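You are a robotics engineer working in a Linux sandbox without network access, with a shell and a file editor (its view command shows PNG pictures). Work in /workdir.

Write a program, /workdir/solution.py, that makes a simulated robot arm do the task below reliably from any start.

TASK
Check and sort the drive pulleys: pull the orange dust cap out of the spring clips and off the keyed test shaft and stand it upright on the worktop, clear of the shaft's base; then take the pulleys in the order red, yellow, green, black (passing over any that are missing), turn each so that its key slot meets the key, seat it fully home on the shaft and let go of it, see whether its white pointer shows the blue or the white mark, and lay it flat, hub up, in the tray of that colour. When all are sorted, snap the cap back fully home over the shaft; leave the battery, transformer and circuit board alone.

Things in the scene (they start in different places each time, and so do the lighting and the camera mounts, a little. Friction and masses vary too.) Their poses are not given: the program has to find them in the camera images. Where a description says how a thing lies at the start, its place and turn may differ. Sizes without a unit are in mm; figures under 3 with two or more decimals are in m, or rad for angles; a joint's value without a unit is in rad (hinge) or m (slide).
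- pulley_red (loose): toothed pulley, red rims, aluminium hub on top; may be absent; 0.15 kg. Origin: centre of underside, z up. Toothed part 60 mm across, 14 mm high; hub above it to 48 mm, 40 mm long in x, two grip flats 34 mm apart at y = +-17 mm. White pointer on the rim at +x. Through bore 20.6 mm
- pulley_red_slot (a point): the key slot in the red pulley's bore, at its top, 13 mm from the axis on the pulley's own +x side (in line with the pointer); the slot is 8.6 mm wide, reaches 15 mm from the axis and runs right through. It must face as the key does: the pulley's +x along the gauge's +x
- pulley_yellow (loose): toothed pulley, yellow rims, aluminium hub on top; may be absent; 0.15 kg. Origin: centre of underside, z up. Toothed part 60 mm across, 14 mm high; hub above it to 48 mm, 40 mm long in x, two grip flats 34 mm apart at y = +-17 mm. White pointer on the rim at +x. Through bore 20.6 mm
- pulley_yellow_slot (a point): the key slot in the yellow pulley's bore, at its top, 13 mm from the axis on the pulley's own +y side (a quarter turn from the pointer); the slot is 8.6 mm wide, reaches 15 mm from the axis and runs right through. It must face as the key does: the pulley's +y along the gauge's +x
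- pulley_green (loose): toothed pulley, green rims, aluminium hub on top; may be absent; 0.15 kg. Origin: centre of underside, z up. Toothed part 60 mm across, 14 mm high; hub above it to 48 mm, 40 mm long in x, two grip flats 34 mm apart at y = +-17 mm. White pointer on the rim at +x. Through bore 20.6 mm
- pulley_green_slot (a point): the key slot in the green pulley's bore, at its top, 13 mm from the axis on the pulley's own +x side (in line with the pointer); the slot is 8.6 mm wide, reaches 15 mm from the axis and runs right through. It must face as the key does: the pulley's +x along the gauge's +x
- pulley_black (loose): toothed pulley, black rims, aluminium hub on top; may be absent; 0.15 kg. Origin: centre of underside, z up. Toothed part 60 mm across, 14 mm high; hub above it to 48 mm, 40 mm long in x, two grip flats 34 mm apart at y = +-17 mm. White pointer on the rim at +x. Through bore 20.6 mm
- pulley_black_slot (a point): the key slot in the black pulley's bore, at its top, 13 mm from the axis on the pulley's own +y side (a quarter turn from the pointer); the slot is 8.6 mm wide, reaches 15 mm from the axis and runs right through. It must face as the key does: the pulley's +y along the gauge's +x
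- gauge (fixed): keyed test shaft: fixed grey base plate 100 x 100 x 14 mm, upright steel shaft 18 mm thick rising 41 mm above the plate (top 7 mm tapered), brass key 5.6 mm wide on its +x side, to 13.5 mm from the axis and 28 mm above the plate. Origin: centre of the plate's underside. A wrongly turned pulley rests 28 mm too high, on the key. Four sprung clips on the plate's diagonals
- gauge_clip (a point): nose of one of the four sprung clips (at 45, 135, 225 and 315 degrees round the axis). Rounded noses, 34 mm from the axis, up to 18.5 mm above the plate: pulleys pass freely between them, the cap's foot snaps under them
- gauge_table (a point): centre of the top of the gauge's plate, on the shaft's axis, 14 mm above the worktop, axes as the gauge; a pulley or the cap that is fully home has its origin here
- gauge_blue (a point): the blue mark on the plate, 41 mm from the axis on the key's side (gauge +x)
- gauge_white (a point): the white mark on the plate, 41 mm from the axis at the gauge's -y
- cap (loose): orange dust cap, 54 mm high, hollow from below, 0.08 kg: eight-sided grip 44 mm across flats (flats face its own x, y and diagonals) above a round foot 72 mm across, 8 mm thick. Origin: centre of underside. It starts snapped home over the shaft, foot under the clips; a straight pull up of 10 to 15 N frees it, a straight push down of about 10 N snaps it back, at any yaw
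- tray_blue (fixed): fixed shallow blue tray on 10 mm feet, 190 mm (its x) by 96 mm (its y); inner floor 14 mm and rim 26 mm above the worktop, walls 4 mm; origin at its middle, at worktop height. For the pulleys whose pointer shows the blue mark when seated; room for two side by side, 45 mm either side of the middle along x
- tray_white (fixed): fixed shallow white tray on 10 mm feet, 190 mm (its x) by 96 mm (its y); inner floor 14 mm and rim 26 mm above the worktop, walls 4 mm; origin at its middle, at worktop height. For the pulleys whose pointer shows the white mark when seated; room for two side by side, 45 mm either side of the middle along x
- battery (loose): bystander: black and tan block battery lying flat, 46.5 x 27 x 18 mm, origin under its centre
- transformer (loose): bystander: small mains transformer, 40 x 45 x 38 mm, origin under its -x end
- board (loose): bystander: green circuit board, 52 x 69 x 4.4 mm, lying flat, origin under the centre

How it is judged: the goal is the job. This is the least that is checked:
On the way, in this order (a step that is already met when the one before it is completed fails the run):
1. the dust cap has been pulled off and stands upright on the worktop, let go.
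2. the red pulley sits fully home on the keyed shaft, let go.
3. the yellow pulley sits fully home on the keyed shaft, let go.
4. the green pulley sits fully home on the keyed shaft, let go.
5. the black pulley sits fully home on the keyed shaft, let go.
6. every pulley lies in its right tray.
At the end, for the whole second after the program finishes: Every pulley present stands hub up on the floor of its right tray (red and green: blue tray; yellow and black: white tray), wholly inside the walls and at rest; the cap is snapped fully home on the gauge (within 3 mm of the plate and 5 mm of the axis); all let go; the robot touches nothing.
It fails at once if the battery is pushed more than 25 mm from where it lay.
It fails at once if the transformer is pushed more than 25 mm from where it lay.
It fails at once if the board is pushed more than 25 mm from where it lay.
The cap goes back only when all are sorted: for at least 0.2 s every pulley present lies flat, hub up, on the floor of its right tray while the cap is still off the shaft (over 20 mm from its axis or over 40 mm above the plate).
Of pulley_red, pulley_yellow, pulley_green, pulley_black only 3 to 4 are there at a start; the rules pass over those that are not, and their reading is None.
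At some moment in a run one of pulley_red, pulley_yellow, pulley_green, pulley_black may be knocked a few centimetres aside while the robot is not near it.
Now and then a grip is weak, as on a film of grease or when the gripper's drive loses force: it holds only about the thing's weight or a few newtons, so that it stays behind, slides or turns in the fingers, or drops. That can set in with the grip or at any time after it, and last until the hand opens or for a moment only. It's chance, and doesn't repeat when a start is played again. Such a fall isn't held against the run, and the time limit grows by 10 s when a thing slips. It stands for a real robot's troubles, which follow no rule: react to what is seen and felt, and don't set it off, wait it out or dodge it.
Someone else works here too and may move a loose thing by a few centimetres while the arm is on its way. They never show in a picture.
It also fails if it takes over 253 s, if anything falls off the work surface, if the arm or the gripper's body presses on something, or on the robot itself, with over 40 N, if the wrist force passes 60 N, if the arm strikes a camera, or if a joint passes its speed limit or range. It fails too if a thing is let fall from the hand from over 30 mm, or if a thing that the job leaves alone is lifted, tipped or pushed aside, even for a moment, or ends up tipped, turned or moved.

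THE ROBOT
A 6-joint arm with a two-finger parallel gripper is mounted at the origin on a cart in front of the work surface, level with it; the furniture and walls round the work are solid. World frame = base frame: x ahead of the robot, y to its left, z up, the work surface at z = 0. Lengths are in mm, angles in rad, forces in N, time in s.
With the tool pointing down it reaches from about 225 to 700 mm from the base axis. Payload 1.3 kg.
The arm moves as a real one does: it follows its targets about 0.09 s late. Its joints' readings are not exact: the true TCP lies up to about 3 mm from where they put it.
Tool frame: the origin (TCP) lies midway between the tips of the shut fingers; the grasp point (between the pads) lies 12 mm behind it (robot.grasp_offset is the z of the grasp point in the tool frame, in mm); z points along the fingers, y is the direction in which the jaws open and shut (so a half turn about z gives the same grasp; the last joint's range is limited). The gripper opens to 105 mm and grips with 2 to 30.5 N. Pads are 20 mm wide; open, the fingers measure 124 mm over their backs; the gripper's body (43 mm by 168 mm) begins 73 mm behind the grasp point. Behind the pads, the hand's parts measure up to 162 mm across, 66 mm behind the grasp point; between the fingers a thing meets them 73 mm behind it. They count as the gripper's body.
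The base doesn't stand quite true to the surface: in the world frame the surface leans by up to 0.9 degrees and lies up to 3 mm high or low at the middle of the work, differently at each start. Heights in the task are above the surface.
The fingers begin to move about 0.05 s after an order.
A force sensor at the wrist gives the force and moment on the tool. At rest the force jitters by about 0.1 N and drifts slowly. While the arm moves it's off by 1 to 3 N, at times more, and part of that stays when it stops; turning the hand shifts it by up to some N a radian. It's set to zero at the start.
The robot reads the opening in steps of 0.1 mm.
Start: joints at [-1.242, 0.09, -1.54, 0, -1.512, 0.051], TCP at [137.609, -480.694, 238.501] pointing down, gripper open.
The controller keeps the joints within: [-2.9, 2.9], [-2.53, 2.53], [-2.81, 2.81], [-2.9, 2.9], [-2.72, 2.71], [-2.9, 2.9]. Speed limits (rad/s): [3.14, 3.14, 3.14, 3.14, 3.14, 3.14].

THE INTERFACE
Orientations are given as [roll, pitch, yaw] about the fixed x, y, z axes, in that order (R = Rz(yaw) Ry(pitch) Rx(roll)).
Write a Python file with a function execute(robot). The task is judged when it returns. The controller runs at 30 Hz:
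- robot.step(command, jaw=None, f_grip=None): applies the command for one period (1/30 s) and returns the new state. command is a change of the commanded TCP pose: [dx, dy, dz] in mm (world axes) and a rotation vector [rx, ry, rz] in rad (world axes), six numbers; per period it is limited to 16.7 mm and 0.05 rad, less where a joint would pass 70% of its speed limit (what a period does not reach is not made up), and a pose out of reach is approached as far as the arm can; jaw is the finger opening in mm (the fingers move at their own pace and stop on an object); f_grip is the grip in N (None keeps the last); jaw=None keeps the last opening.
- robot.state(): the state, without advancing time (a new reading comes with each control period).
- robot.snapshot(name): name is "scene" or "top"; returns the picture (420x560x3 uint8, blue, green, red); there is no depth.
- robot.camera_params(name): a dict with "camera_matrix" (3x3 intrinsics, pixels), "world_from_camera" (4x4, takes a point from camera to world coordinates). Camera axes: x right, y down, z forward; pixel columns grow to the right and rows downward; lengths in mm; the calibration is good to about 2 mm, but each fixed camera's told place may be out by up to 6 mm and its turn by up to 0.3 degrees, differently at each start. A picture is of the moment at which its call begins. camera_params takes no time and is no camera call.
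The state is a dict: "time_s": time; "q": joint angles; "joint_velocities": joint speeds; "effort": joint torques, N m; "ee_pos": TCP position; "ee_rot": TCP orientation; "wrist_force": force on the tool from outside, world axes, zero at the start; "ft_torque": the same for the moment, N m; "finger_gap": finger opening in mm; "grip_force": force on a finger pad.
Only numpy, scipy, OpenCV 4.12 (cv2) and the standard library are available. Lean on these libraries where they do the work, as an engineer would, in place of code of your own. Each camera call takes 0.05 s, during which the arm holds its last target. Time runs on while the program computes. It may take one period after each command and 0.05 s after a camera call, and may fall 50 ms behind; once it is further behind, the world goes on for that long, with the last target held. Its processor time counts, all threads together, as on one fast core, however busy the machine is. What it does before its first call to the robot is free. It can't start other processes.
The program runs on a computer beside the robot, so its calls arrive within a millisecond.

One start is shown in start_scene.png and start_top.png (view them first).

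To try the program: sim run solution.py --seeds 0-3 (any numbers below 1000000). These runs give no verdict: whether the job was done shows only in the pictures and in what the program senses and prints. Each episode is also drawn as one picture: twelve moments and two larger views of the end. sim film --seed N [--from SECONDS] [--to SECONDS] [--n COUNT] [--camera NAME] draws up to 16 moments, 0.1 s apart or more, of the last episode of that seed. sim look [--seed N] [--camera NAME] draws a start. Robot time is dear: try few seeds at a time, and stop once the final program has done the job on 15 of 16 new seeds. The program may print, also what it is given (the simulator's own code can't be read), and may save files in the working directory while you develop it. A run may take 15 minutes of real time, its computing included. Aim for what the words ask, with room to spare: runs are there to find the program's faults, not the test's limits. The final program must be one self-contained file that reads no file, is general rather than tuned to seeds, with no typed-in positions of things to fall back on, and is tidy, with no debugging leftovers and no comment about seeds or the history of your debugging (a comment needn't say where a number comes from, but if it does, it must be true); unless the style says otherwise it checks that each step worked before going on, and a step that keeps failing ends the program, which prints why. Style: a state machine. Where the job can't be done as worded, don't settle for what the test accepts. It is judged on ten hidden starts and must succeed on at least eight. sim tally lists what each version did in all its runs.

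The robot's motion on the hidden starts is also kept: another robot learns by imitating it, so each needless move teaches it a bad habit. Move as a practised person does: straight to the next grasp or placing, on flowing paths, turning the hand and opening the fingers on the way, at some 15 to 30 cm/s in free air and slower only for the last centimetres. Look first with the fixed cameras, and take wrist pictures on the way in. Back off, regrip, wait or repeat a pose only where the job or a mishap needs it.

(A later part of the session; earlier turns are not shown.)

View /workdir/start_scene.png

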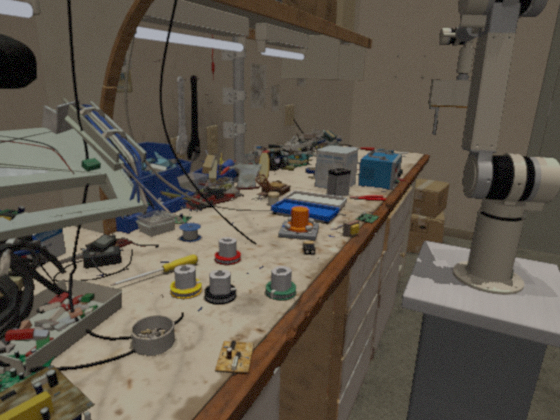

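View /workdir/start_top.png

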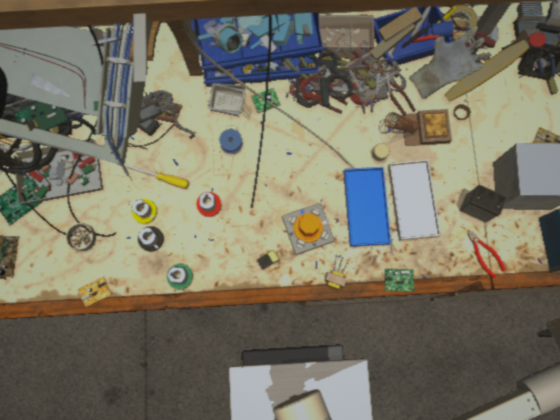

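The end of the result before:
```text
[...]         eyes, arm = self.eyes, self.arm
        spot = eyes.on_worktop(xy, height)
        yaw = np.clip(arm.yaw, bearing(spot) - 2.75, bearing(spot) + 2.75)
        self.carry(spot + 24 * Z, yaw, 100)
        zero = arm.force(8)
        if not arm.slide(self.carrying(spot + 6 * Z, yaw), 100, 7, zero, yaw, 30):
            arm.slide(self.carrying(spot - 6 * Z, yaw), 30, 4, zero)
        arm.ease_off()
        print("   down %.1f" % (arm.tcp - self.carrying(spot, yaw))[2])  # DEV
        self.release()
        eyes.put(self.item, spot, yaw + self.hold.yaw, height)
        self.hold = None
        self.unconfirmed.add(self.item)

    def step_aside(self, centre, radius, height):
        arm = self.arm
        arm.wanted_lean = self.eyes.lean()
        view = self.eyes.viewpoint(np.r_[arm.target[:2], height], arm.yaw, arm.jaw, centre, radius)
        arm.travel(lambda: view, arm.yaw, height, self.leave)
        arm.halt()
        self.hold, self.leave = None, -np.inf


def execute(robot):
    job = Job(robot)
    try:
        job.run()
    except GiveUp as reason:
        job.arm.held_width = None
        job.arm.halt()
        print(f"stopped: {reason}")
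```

```bash
cd /workdir; sed -n 355,500p p1.py
```

```bash
cd /workdir; sed -n 1,345p p2.py; cat probe.py u.py; ls d L
```

```text
        if self.palette:
            prior, firmness = self.palette[0], 0.2 + self.palette[1] * shares.sum(0)
        colours, sums = prior, np.zeros((*self.shape, 2), np.float32)
        for _ in range(2):
            if self.palette:
                drawn = shares @ colours
                sums[self.used] = np.c_[(wanted * drawn).sum(1), (drawn * drawn).sum(1)] * weight
                local = cv2.GaussianBlur(sums, (0, 0), self.SHADOW_BLUR)[self.used] + 100
                self.light = (local[:, :1] / local[:, 1:]).clip(0.35, 1.3)
            lit = shares * self.light
            colours = np.linalg.solve(lit.T @ (lit * weight) + np.diag(firmness),
                                      lit.T @ (wanted * weight) + firmness[:, None] * prior)
            error = wanted - lit @ colours
            weight = 1 / (1 + (error ** 2).mean(1, keepdims=True) / 18 ** 2)
        return colours, error, weight

    def cost(self, rot):
        error = self.paint(self.draw(rot))[1]
        return np.log1p((error ** 2).mean(1) / 18 ** 2).sum()

    def linearise(self, axes):
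        """The present match, with the weighted errors and their slopes by shift and by turn."""
        cover = self.draw(self.rot)
        self.set_background(cover)
        pixel = self.camera.project(self.origin) + self.shift
        if self.used.sum() < 30:
            return Match(pixel, self.rot, 1.0, 2.0, {}), np.zeros((1, 2 + len(axes))), np.zeros(1)
        colours, error, weight = self.paint(cover)
        slopes = [-np.gradient(cover, axis=1), -np.gradient(cover, axis=0)]
        slopes += [(self.draw(turn(0.05 * a) @ self.rot) - self.draw(turn(-0.05 * a) @ self.rot)) / 0.1
                   for a in axes]
        root, behind = np.sqrt(weight), self.background[self.used]
        jacobian = np.stack([((self.light * (s[:, 1:] @ colours) + s[:, :1] * behind) * root).ravel()
                             for s in (slope[self.used] for slope in slopes)], 1)
        seen = self.window[self.used]
        misfit = (error ** 2).sum() / (((seen - seen.mean(0)) ** 2).sum() + 1)
        match = Match(pixel, self.rot, misfit, self.mismatch(cover, error),
                      dict(zip(self.model.paints[1:], colours)))
        return match, jacobian, (error * root).ravel()

    def refine(self, axes=(), rounds=6):
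        """Gauss-Newton on the model's place in the picture and its turn about the given axes."""
        damping = np.diag([50.0, 50.0] + [2e4] * len(axes))
        for _ in range(rounds):
            match, jacobian, error = self.linearise(axes)
            step = np.linalg.solve(jacobian.T @ jacobian + damping, jacobian.T @ error)
            self.shift = self.shift + limit(step[:2], 1.5)
            for amount, axis in zip(step[2:], axes):
                self.rot = turn(np.clip(amount, -0.15, 0.15) * axis) @ self.rot
            if np.abs(step[:2]).max() < 0.04 and np.abs(step[2:]).max(initial=0) < 0.005:
                break
        match.pixel, match.rot = self.camera.project(self.origin) + self.shift, self.rot
        return match

    def mismatch(self, cover, error):
        inside = (1 - cover[self.used][:, 0]) ** 2
        return np.log1p((error.mean(1) ** 2 + 6 * error.var(1)) / 18 ** 2) @ inside / inside.sum()

    def search(self, across, down):
        """Jump to the best fitting of the given whole-pixel shifts, and return its mismatch."""
        cover, start, best = self.draw(self.rot), self.shift, 2.0
        for dx in across:
            for dy in down:
                moved = np.roll(cover, (dy, dx), (0, 1))
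                self.set_background(moved)
                if (1 - moved[self.used][:, 0]).sum() > 30:
                    mismatch = self.mismatch(moved, self.paint(moved)[1])
                    if mismatch < best:
                        best, self.shift = mismatch, start + (dx, dy)
        return best

    def seen_colours(self):
        """The paints' colours as the picture alone gives them."""
        palette, self.palette, self.light = self.palette, None, 1.0
        colours = self.paint(self.draw(self.rot))[0]
        self.palette = palette
        return dict(zip(self.model.paints[1:], colours))


def best_turn(matchers, angles):
    """The turn about its own axis at which a model fits all the given pictures best."""
    for matcher in matchers:
        matcher.set_background(matcher.draw(matcher.rot))
    return min(angles, key=lambda a: sum(m.cost(m.rot @ turn(a * Z)) for m in matchers))


def fit_together(matchers, rounds):
    """Gauss-Newton on a model's whole pose in several pictures. Returns place, turn and matches."""
    place, rot = matchers[0].origin, matchers[0].rot
    for _ in range(rounds):
        normal, gradient, matches = np.diag([20.0] * 3 + [2e4] * 3), np.zeros(6), []
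        for matcher in matchers:
            matcher.origin, matcher.rot, matcher.shift = place, rot, np.zeros(2)
            match, slopes, error = matcher.linearise((X, Y, Z))
            moves = matcher.camera.project(place + np.eye(3)) - matcher.camera.project(place)
            slopes = np.c_[slopes[:, :2] @ moves.T, slopes[:, 2:]]
            normal, gradient, matches = normal + slopes.T @ slopes, gradient + slopes.T @ error, matches + [match]
        step = 1.3 * np.linalg.solve(normal, gradient)
        place, rot = place + limit(step[:3], 4.0), turn(limit(step[3:], 0.15)) @ rot
    return place, rot, matches
```

```text
# ---------------------------------------------------------------- finding things from above

CELL = 2.5
GRID = np.stack(np.meshgrid(200 + CELL * np.arange(240), -600 + CELL * np.arange(512), indexing="ij"), -1)
RADIUS = np.linalg.norm(GRID, axis=-1)
OFFSETS = np.stack(np.meshgrid(*(fft.fftfreq(n, 1 / n) * CELL for n in RADIUS.shape), indexing="ij"), -1)
WORKTOP = np.array([135, 162, 178], np.float32)


def kernel(mask):
    """Spectrum of the filter that averages a map over this mask about every cell."""
    return fft.rfft2((mask / mask.sum()).astype(np.float32))


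def ring(inner, outer):
    distance = np.linalg.norm(OFFSETS, axis=-1)
    return kernel((distance >= inner) & (distance <= outer))


def tray_kernels(angle):
    along, across = np.moveaxis(np.abs(OFFSETS @ turn(angle * Z)[:2, :2]), -1, 0)
    depth = np.minimum(95 - along, 48 - across)
    return kernel(depth > 9), kernel(np.abs(depth - 1) < 4)


def spectrum(values):
    return fft.rfft2(values.astype(np.float32))


def filtered(values, weights):
    return fft.irfft2(spectrum(values) * weights)


CAP_FOOT = ring(0, 34) - ring(42, 50)
ELBOW_ROOM = ring(0, 60)
BLOB = ring(0, 32)
PULLEY_RIM = ring(22, 28) - 0.7 * ring(35, 42)
PULLEY_HUB = ring(12, 16.5) - ring(0, 7)
TRAY_TURNS = {angle: tray_kernels(angle) for angle in np.arange(24) * np.pi / 24}


def is_colour(bgr, colour):
    blue, green, red = np.moveaxis(bgr, -1, 0)
    if colour == "red":
        return (red > 1.8 * green) & (red > 1.8 * blue) & (green - blue < 0.2 * red) & (red > 40)
    if colour == "yellow":
        return (blue < 0.5 * green) & (green > 0.55 * red) & (red > 60)
    if colour == "orange":
        return (blue < 0.35 * red) & (green > 0.3 * red) & (green < 0.85 * red) & (red > 55)
    if colour == "green":
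        return (green > 1.2 * red) & (green > 1.05 * blue) & (green > 25)
    if colour == "blue":
        return (blue > 1.6 * red) & (blue > 1.2 * green)
    if colour == "white":
        return (blue > 125) & (blue > 0.76 * red) & (red > 0.8 * blue)
    return (np.maximum(np.maximum(blue, green), red) < 90) & (green < 1.1 * red + 2) & (red < green + 20) \
        & (blue < red + 15)


def peaks(score, count, floor):
    score, found = np.where(RADIUS < 780, score, 0).astype(np.float32), []
    while len(found) < count:
        _, value, _, (column, row) = cv2.minMaxLoc(score)
        if value < floor:
            break
        found.append(GRID[row, column])
        cv2.circle(score, (column, row), int(35 / CELL), 0, -1)
    return found


class Plan:
    """The top picture redrawn as a map of the arm's reach, white-balanced on the worktop."""

    def __init__(self, camera, picture, gain=None):
        self.camera, self.picture, self.gain, self.layers = camera, picture, gain, {}
        if gain is None:
            middle = self.redraw(0)[(RADIUS > 380) & (RADIUS < 650)][::7]
            brightness = middle.sum(1)
            self.gain = WORKTOP / np.median(middle[brightness > np.median(brightness)], 0)

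    def redraw(self, z):
        cells = np.float32([[0, 0], [400, 0], [400, 200], [0, 200]])
        pixels = self.camera.project(at_height(GRID[0, 0] + CELL * cells[:, ::-1], z))
        warp = cv2.getPerspectiveTransform(pixels.astype(np.float32), cells)
        return cv2.warpPerspective(self.picture, warp, RADIUS.shape[::-1]).astype(np.float32)

    def layer(self, z):
        """The map on which things at height z are in their true places."""
        if z not in self.layers:
            self.layers[z] = self.redraw(z) * self.gain
        return self.layers[z]

    def edges(self, z):
        layer = self.layer(z)
        return np.sqrt((cv2.Sobel(layer, -1, 1, 0) ** 2 + cv2.Sobel(layer, -1, 0, 1) ** 2) @ np.ones(3))

    def cap_places(self):
        return peaks(filtered(is_colour(self.layer(14), "orange"), CAP_FOOT), 2, 0.45)

    def pulley_places(self, colour):
        rim = filtered(is_colour(self.layer(14), colour), PULLEY_RIM)
        blue, _, red = cv2.split(self.layer(48))
        hub = filtered(blue - 0.5 * np.abs(red - blue), PULLEY_HUB) / 60
        return peaks(rim.clip(0) * (0.15 + hub.clip(0)), 4, 0.05)

    def newcomers(self, colour, before, near, taken):
        """Patches of this colour round about near that are not in the plan before, nor at places taken."""
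        patch = is_colour(self.layer(20), colour) & (np.abs(self.layer(20) - before.layer(20)) @ np.ones(3) > 60)
        patch &= np.linalg.norm(GRID - near[:2], axis=-1) < 260
        for place in taken:
            patch &= np.linalg.norm(GRID - place[:2], axis=-1) > 40
        return [GRID[patch & (np.linalg.norm(GRID - xy, axis=-1) < 45)].mean(0)
                for xy in peaks(filtered(patch, BLOB), 3, 0.05)]

    def tray_places(self):
        """Centre and turn of the evenly coloured, sharply edged rectangle that is each tray."""
        layer, edges = self.layer(26), self.edges(26)
        outlines = spectrum((edges / 120).clip(0, 1))
        floors = {c: spectrum(is_colour(layer, c) * (1 - (edges / 60).clip(0, 1))) for c in MARK_ANGLE}
        best = {}
        for angle, (floor, rim) in TRAY_TURNS.items():
            edged = fft.irfft2(outlines * rim)
            for colour in floors:
                _, value, _, (column, row) = cv2.minMaxLoc(fft.irfft2(floors[colour] * floor) * edged)
                if value > best.get(colour, (0.35,))[0]:
                    best[colour] = (value, GRID[row, column], angle)
        return {colour: found[1:] for colour, found in best.items()}

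    def clutter(self):
        """The cost of putting a thing down at each cell, for what is not bare worktop round it."""
        blue, green, red = cv2.split(np.log((self.layer(0) + 8) / (WORKTOP + 8)))
        odd = np.max([np.abs(green) / 0.45, np.abs(blue - red) / 0.3, np.abs(green - red) / 0.15], 0)
        odd = np.maximum(odd - 0.6, self.edges(0) / 150 - 1).clip(0, 1)
        _, labels, stats, _ = cv2.connectedComponentsWithStats((odd > 0.8).astype(np.uint8))
        bare = (labels == 0) | (stats[labels, cv2.CC_STAT_AREA] < 40)
        room = CELL * cv2.distanceTransform(bare.astype(np.uint8), cv2.DIST_L2, 5)
        return 700 * filtered(odd, ELBOW_ROOM) + 6 * (65 - room).clip(0)


# ---------------------------------------------------------------- what the cameras know

@dataclass
class Thing:
    pixel: np.ndarray   # its origin in the top picture, so that it follows the calibration
    height: float       # of its origin above the worktop
    yaw: float
    tilt: tuple = (0.0, 0.0, 0.0)   # rotation vector away from upright


def model_of(name):
    return {"cap": CAP, "gauge": GAUGE, **PULLEY}[name]


def arm_outline(state):
    return arm_blocks(state["ee_pos"], hand_frame(state), state["finger_gap"])


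def covered(camera, blocks, points):
    """The share of these points that lie behind the blocks in the camera's picture."""
    hulls = [cv2.convexHull(camera.project(corners).astype(np.float32)) for corners in blocks]
    return np.mean([any(cv2.pointPolygonTest(hull, pixel, True) > -1.5 for hull in hulls)
                    for pixel in camera.project(points).tolist()])


class Eyes:
    """The things' poses, and the correction of both cameras and the worktop's plane."""
    # Expected errors: shift and turn of the top camera, the same for the scene camera,
    # then the worktop's height and its slopes.
    PRIOR = np.array(2 * ([3.5] * 3 + [0.0025] * 3) + [2.5, 0.008, 0.008])

    def __init__(self, robot):
        self.robot, self.told = robot, {}
        for name in ("top", "scene"):
            params = robot.camera_params(name)
            pose = np.asarray(params["world_from_camera"], float)
            self.told[name] = Camera(np.asarray(params["camera_matrix"], float), pose[:3, :3], pose[:3, 3])
        self.errors = np.zeros(len(self.PRIOR))
        self.top, self.scene, self.plane = self.corrected(self.errors)
        self.landmarks = {"top": [], "scene": []}    # (point on the arm, its pixel)
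        self.pairs = []                              # (top pixel, scene pixel, height)
        self.things = {}
        self.palettes = {}                           # by camera and thing
        self.gain = self.backdrop = self.first_plan = self.clutter = None

    def corrected(self, errors):
        change = errors * self.PRIOR
        return self.told["top"].nudged(change[:6]), self.told["scene"].nudged(change[6:12]), change[12:]

    @staticmethod
    def level(plane, points):
        return plane[0] + (points[..., :2] - (480, 0)) @ plane[1:]

    @classmethod
    def over_plane(cls, camera, plane, pixels, height):
        points = camera.at_height(pixels, np.asarray(height, float))
        return camera.at_height(pixels, height + cls.level(plane, points))

    def calibrate(self):
        landmarks = {name: [np.array(c) for c in zip(*seen)] for name, seen in self.landmarks.items() if seen}
        top_pixels, scene_pixels, heights = (np.array(c) for c in zip(*self.pairs))

        def residuals(errors):
            top, scene, plane = self.corrected(errors)
            points = self.over_plane(top, plane, top_pixels, heights)
            misses = [(scene.project(points) - scene_pixels) / 0.35]
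            for name, (points, pixels) in landmarks.items():
                misses.append(((top if name == "top" else scene).project(points) - pixels) / 0.45)
            misses = np.concatenate(misses).ravel()
            return np.r_[errors, misses / (1 + (misses / 2) ** 2) ** 0.25]

        self.errors = least_squares(residuals, self.errors, method="lm", xtol=1e-2, ftol=1e-3,
                                    diff_step=1e-4).x
        self.top, self.scene, self.plane = self.corrected(self.errors)

    def on_worktop(self, xy, height=0.0):
        return np.r_[xy[:2], height + self.level(self.plane, np.asarray(xy))]

    def lean(self):
        """The rotation vector that takes the vertical to the worktop's normal."""
        return np.array([self.plane[2], -self.plane[1], 0.0])

    def place(self, name):
        thing = self.things[name]
        return self.over_plane(self.top, self.plane, thing.pixel, thing.height)

    def rot(self, name):
        thing = self.things[name]
        return turn(self.lean() + thing.tilt) @ turn(thing.yaw * Z)

    def put(self, name, point, yaw, height):
        self.things[name] = Thing(self.top.project(self.on_worktop(point, height)), height, yaw)

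    def shoot(self, name):
        state = self.robot.state()
        return self.robot.snapshot(name), state

    def in_front(self, name, point):
        """Outlines of the things that may hide this one, at this point, from the scene camera."""
        parts = []
        for other in self.things:
            place, rot = self.place(other), self.rot(other)
            if other == name or (other, name) == ("cap", "gauge"):
                continue
            if other == "gauge":
                parts += [block(place, rot @ turn((k + 0.5) * np.pi / 2 * Z), (34, 48), (-7, 7), (0, 33))
                          for k in range(4)]
            elif other.endswith("tray"):
                if self.support(point) == TRAY_FLOOR and np.linalg.norm(point - place) < 100:
                    parts += [block(place, rot, (x - 48, x + 48), (y - 2, y + 2), (0, 26))
                              for x in (-47, 47) for y in (-46, 46)]
            else:
                sizes = ((37, 8), (24, 54)) if other == "cap" else ((31, 14), (21, 48))
                parts += [place + np.vstack([at_height(circle(radius, 12), z) for z in (0, top)]) @ rot.T
                          for radius, top in sizes]
        toward = (self.scene.place - point) * (1, 1, 0)
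        return [part for part in parts if (part.mean(0) - point) @ toward > 15 * np.linalg.norm(toward)]

    def top_matcher(self, name, picture, point, rot, hidden=(), margin=7):
        palette = self.palettes.get(("top", name))
        return Matcher(self.top, picture, model_of(name), point, rot, hidden, palette, margin=margin)

    def side_matcher(self, name, picture, point, rot, state=None, margin=7):
        hidden = self.in_front(name, point) + (arm_outline(state)[:3] if state else [])
        palette = self.palettes.get(("scene", name), self.palettes["top", name])
        return Matcher(self.scene, picture, model_of(name), point, rot, hidden, palette, margin=margin)

    def learn_colours(self, camera, name, match):
        self.palettes[camera, name] = model_of(name).palette(match.colours)
        if name == "gauge":
            self.palettes[camera, "cap"] = CAP.palette(match.colours)

    # ---- first look

    def survey(self):
        """Find everything. Returns the names of what must be there but was not found."""
        picture, self.backdrop = self.robot.snapshot("top"), self.robot.snapshot("scene")
        plan = Plan(self.top, picture)
        self.gain, self.first_plan, self.clutter = plan.gain, plan, plan.clutter()
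        self.find_gauge(plan)
        for colour, (xy, angle) in plan.tray_places().items():
            match = Matcher(self.top, picture, TRAY, np.r_[xy, 0], turn(angle * Z)).refine([Z])
            self.things[f"{colour} tray"] = Thing(match.pixel, 0.0, yaw_of(match.rot))
        for colour in COLOURS:
            self.find(colour, plan)
        missing = [name for name in ("gauge", "blue tray", "white tray") if name not in self.things]
        if sum(colour in self.things for colour in COLOURS) < 3:
            missing.append("at least three pulleys")
        if not missing:
            self.pair_up()
            self.find_cap_turn(picture)
        return missing

    def find_gauge(self, plan):
        for xy in plan.cap_places():
            matcher = Matcher(self.top, plan.picture, GAUGE, np.r_[xy, 0], np.eye(3))
            for angles in (np.arange(8) * np.pi / 16, np.arange(4) * np.pi / 2):
                matcher.rot = matcher.rot @ turn(best_turn([matcher], angles) * Z)
                match = matcher.refine([Z])
            if match.misfit < 0.4:
                self.things["gauge"] = Thing(match.pixel, 0.0, yaw_of(match.rot))
                self.put("cap", self.place("gauge"), 0.0, PLATE_TOP)
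                self.learn_colours("top", "gauge", match)
                return

    def pair_up(self):
        """Tie the two cameras together with the things that both of them see, the gauge first."""
        for names in (["gauge"], ["gauge"] + [c for c in COLOURS if c in self.things]):
            pairs = []
            for name in names:
                matcher = self.side_matcher(name, self.backdrop, self.place(name), self.rot(name), margin=10)
                if not self.pairs:
                    matcher.search(range(-6, 7, 3), range(-6, 7, 2))
                matcher.refine()
                matcher.palette, matcher.light = None, 1.0
                match = matcher.refine()
                if match.misfit < 0.25 or name == "gauge":
                    pairs.append((self.things[name].pixel, match.pixel, 0.0))
                    if matcher.visible.mean() > 0.85:
                        self.learn_colours("scene", name, match)
            self.pairs = pairs
            self.calibrate()

    def find_cap_turn(self, picture):
        place = self.place("cap")
        matchers = [Matcher(self.top, picture, CAP, place, np.eye(3)),
                    Matcher(self.scene, self.backdrop, CAP, place, np.eye(3), self.in_front("cap", place))]
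        self.things["cap"].yaw = best_turn(matchers, np.arange(15) * np.pi / 60)

    # ---- loose things

    def support(self, point):
        """Height of what lies under this point: a tray's floor, the gauge's plate or the worktop."""
        for name, half in (("blue tray", (95, 48)), ("white tray", (95, 48)), ("gauge", (50, 50))):
            if name in self.things and np.all(np.abs((point - self.place(name)) @ self.rot(name))[:2] < half):
                return PLATE_TOP if name == "gauge" else TRAY_FLOOR
        return 0.0

    def fit_from_above(self, name, picture, xy, hidden=()):
        """Fit an upright pulley or the cap near xy, and note its pose. Returns whether it is there."""
        height = self.support(self.on_worktop(xy))
        matcher = self.top_matcher(name, picture, self.on_worktop(xy, height), turn(self.lean()), hidden)
        if matcher.refine(rounds=4).misfit > 0.5:
            return False
        angles = np.arange(12) * np.pi / 48 if name == "cap" else np.arange(20) * np.pi / 10
        matcher.rot = matcher.rot @ turn(best_turn([matcher], angles) * Z)
import numpy as np, cv2, pickle, os, time
def execute(robot):
    s=robot.state(); pass
    out={}
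    for n in ('scene','top'):
        p=robot.camera_params(n)
        out[n]=(p,[robot.snapshot(n) for i in range(6)])
    k=len(os.listdir('/workdir/d'))
    pickle.dump(out,open('/workdir/d/s%d.pkl'%k,'wb'))
import pickle,cv2,numpy as np
def load(i): return pickle.load(open(f'd/s{i}.pkl','rb'))
def proj(p,X):
    T=np.linalg.inv(p['world_from_camera']); c=X@T[:3,:3].T+T[:3,3]; u=c@p['camera_matrix'].T; return u[...,:2]/u[...,2:]
def ray(p,u):
    T=p['world_from_camera']; d=T[:3,:3]@np.linalg.solve(p['camera_matrix'],[u[0],u[1],1]); return T[:3,3],d
def back(p,u,z):
    o,d=ray(p,u); return o+d*(z-o[2])/d[2]
def rect(p,im,x0,x1,y0,y1,z,r=1.):
    xs=np.arange(x1,x0,-r); ys=np.arange(y1,y0,-r)
    X=np.stack(np.broadcast_arrays(xs[:,None],ys[None,:],z),-1).astype(float)
    u=proj(p,X).astype(np.float32)
    return cv2.remap(im,u[...,0],u[...,1],cv2.INTER_CUBIC)
def tri(d,ut,us):
    A=np.zeros((3,3));b=np.zeros(3)
    for n,u in(('top',ut),('scene',us)):
        o,v=ray(d[n][0],u);v/=np.linalg.norm(v);M=np.eye(3)-np.outer(v,v);A+=M;b+=M@o
    return np.linalg.solve(A,b)
from scipy.spatial.transform import Rotation as Ro
np.set_printoptions(precision=2,suppress=True,linewidth=170)
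def plot(series,fn='pics/a.png',t=None,W=1600,H=260):
    out=[]
    for name,Y in series:
        Y=np.array(Y,float).reshape(len(Y),-1);im=np.full((H,W,3),255,np.uint8);lo,hi=Y.min(),Y.max()+1e-9
        T=np.arange(len(Y)) if t is None else np.array(t);X=50+(T-T[0])/(T[-1]-T[0])*(W-60)
        for v in np.linspace(lo,hi,6):
            y=int(H-15-(v-lo)/(hi-lo)*(H-30));cv2.line(im,(50,y),(W,y),(220,220,220));cv2.putText(im,'%.2f'%v,(0,y+4),0,.4,(0,0,0))
        for v in np.linspace(T[0],T[-1],16):
            x=int(50+(v-T[0])/(T[-1]-T[0])*(W-60));cv2.line(im,(x,0),(x,H),(230,230,230));cv2.putText(im,'%.1f'%v,(x,H-2),0,.4,(0,0,0))
        for j in range(Y.shape[1]):
            cv2.polylines(im,[np.c_[X,H-15-(Y[:,j]-lo)/(hi-lo)*(H-30)].astype(np.int32)],False,[(0,0,255),(0,160,0),(255,0,0),(0,0,0)][j%4])
        cv2.putText(im,name,(60,15),0,.5,(0,0,0));out.append(im)
    cv2.imwrite(fn,np.vstack(out))
L:
210_27_1369.pkl
210_56_1372.pkl
215_33_1361.pkl
216_25_1371.pkl
216_53_1363.pkl
219_29_1348.pkl
221_47_1369.pkl
225_39_1340.pkl
228_64_1366.pkl
231_62_1368.pkl
234_46_1351.pkl
237_33_1378.pkl
244_43_1377.pkl
247_48_1345.pkl
250_48_1346.pkl
251_44_1383.pkl

d:
s0.pkl
s1.pkl
s10.pkl
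s11.pkl
s2.pkl
s3.pkl
s4.pkl
s5.pkl
s6.pkl
s7.pkl
s8.pkl
s9.pkl
```

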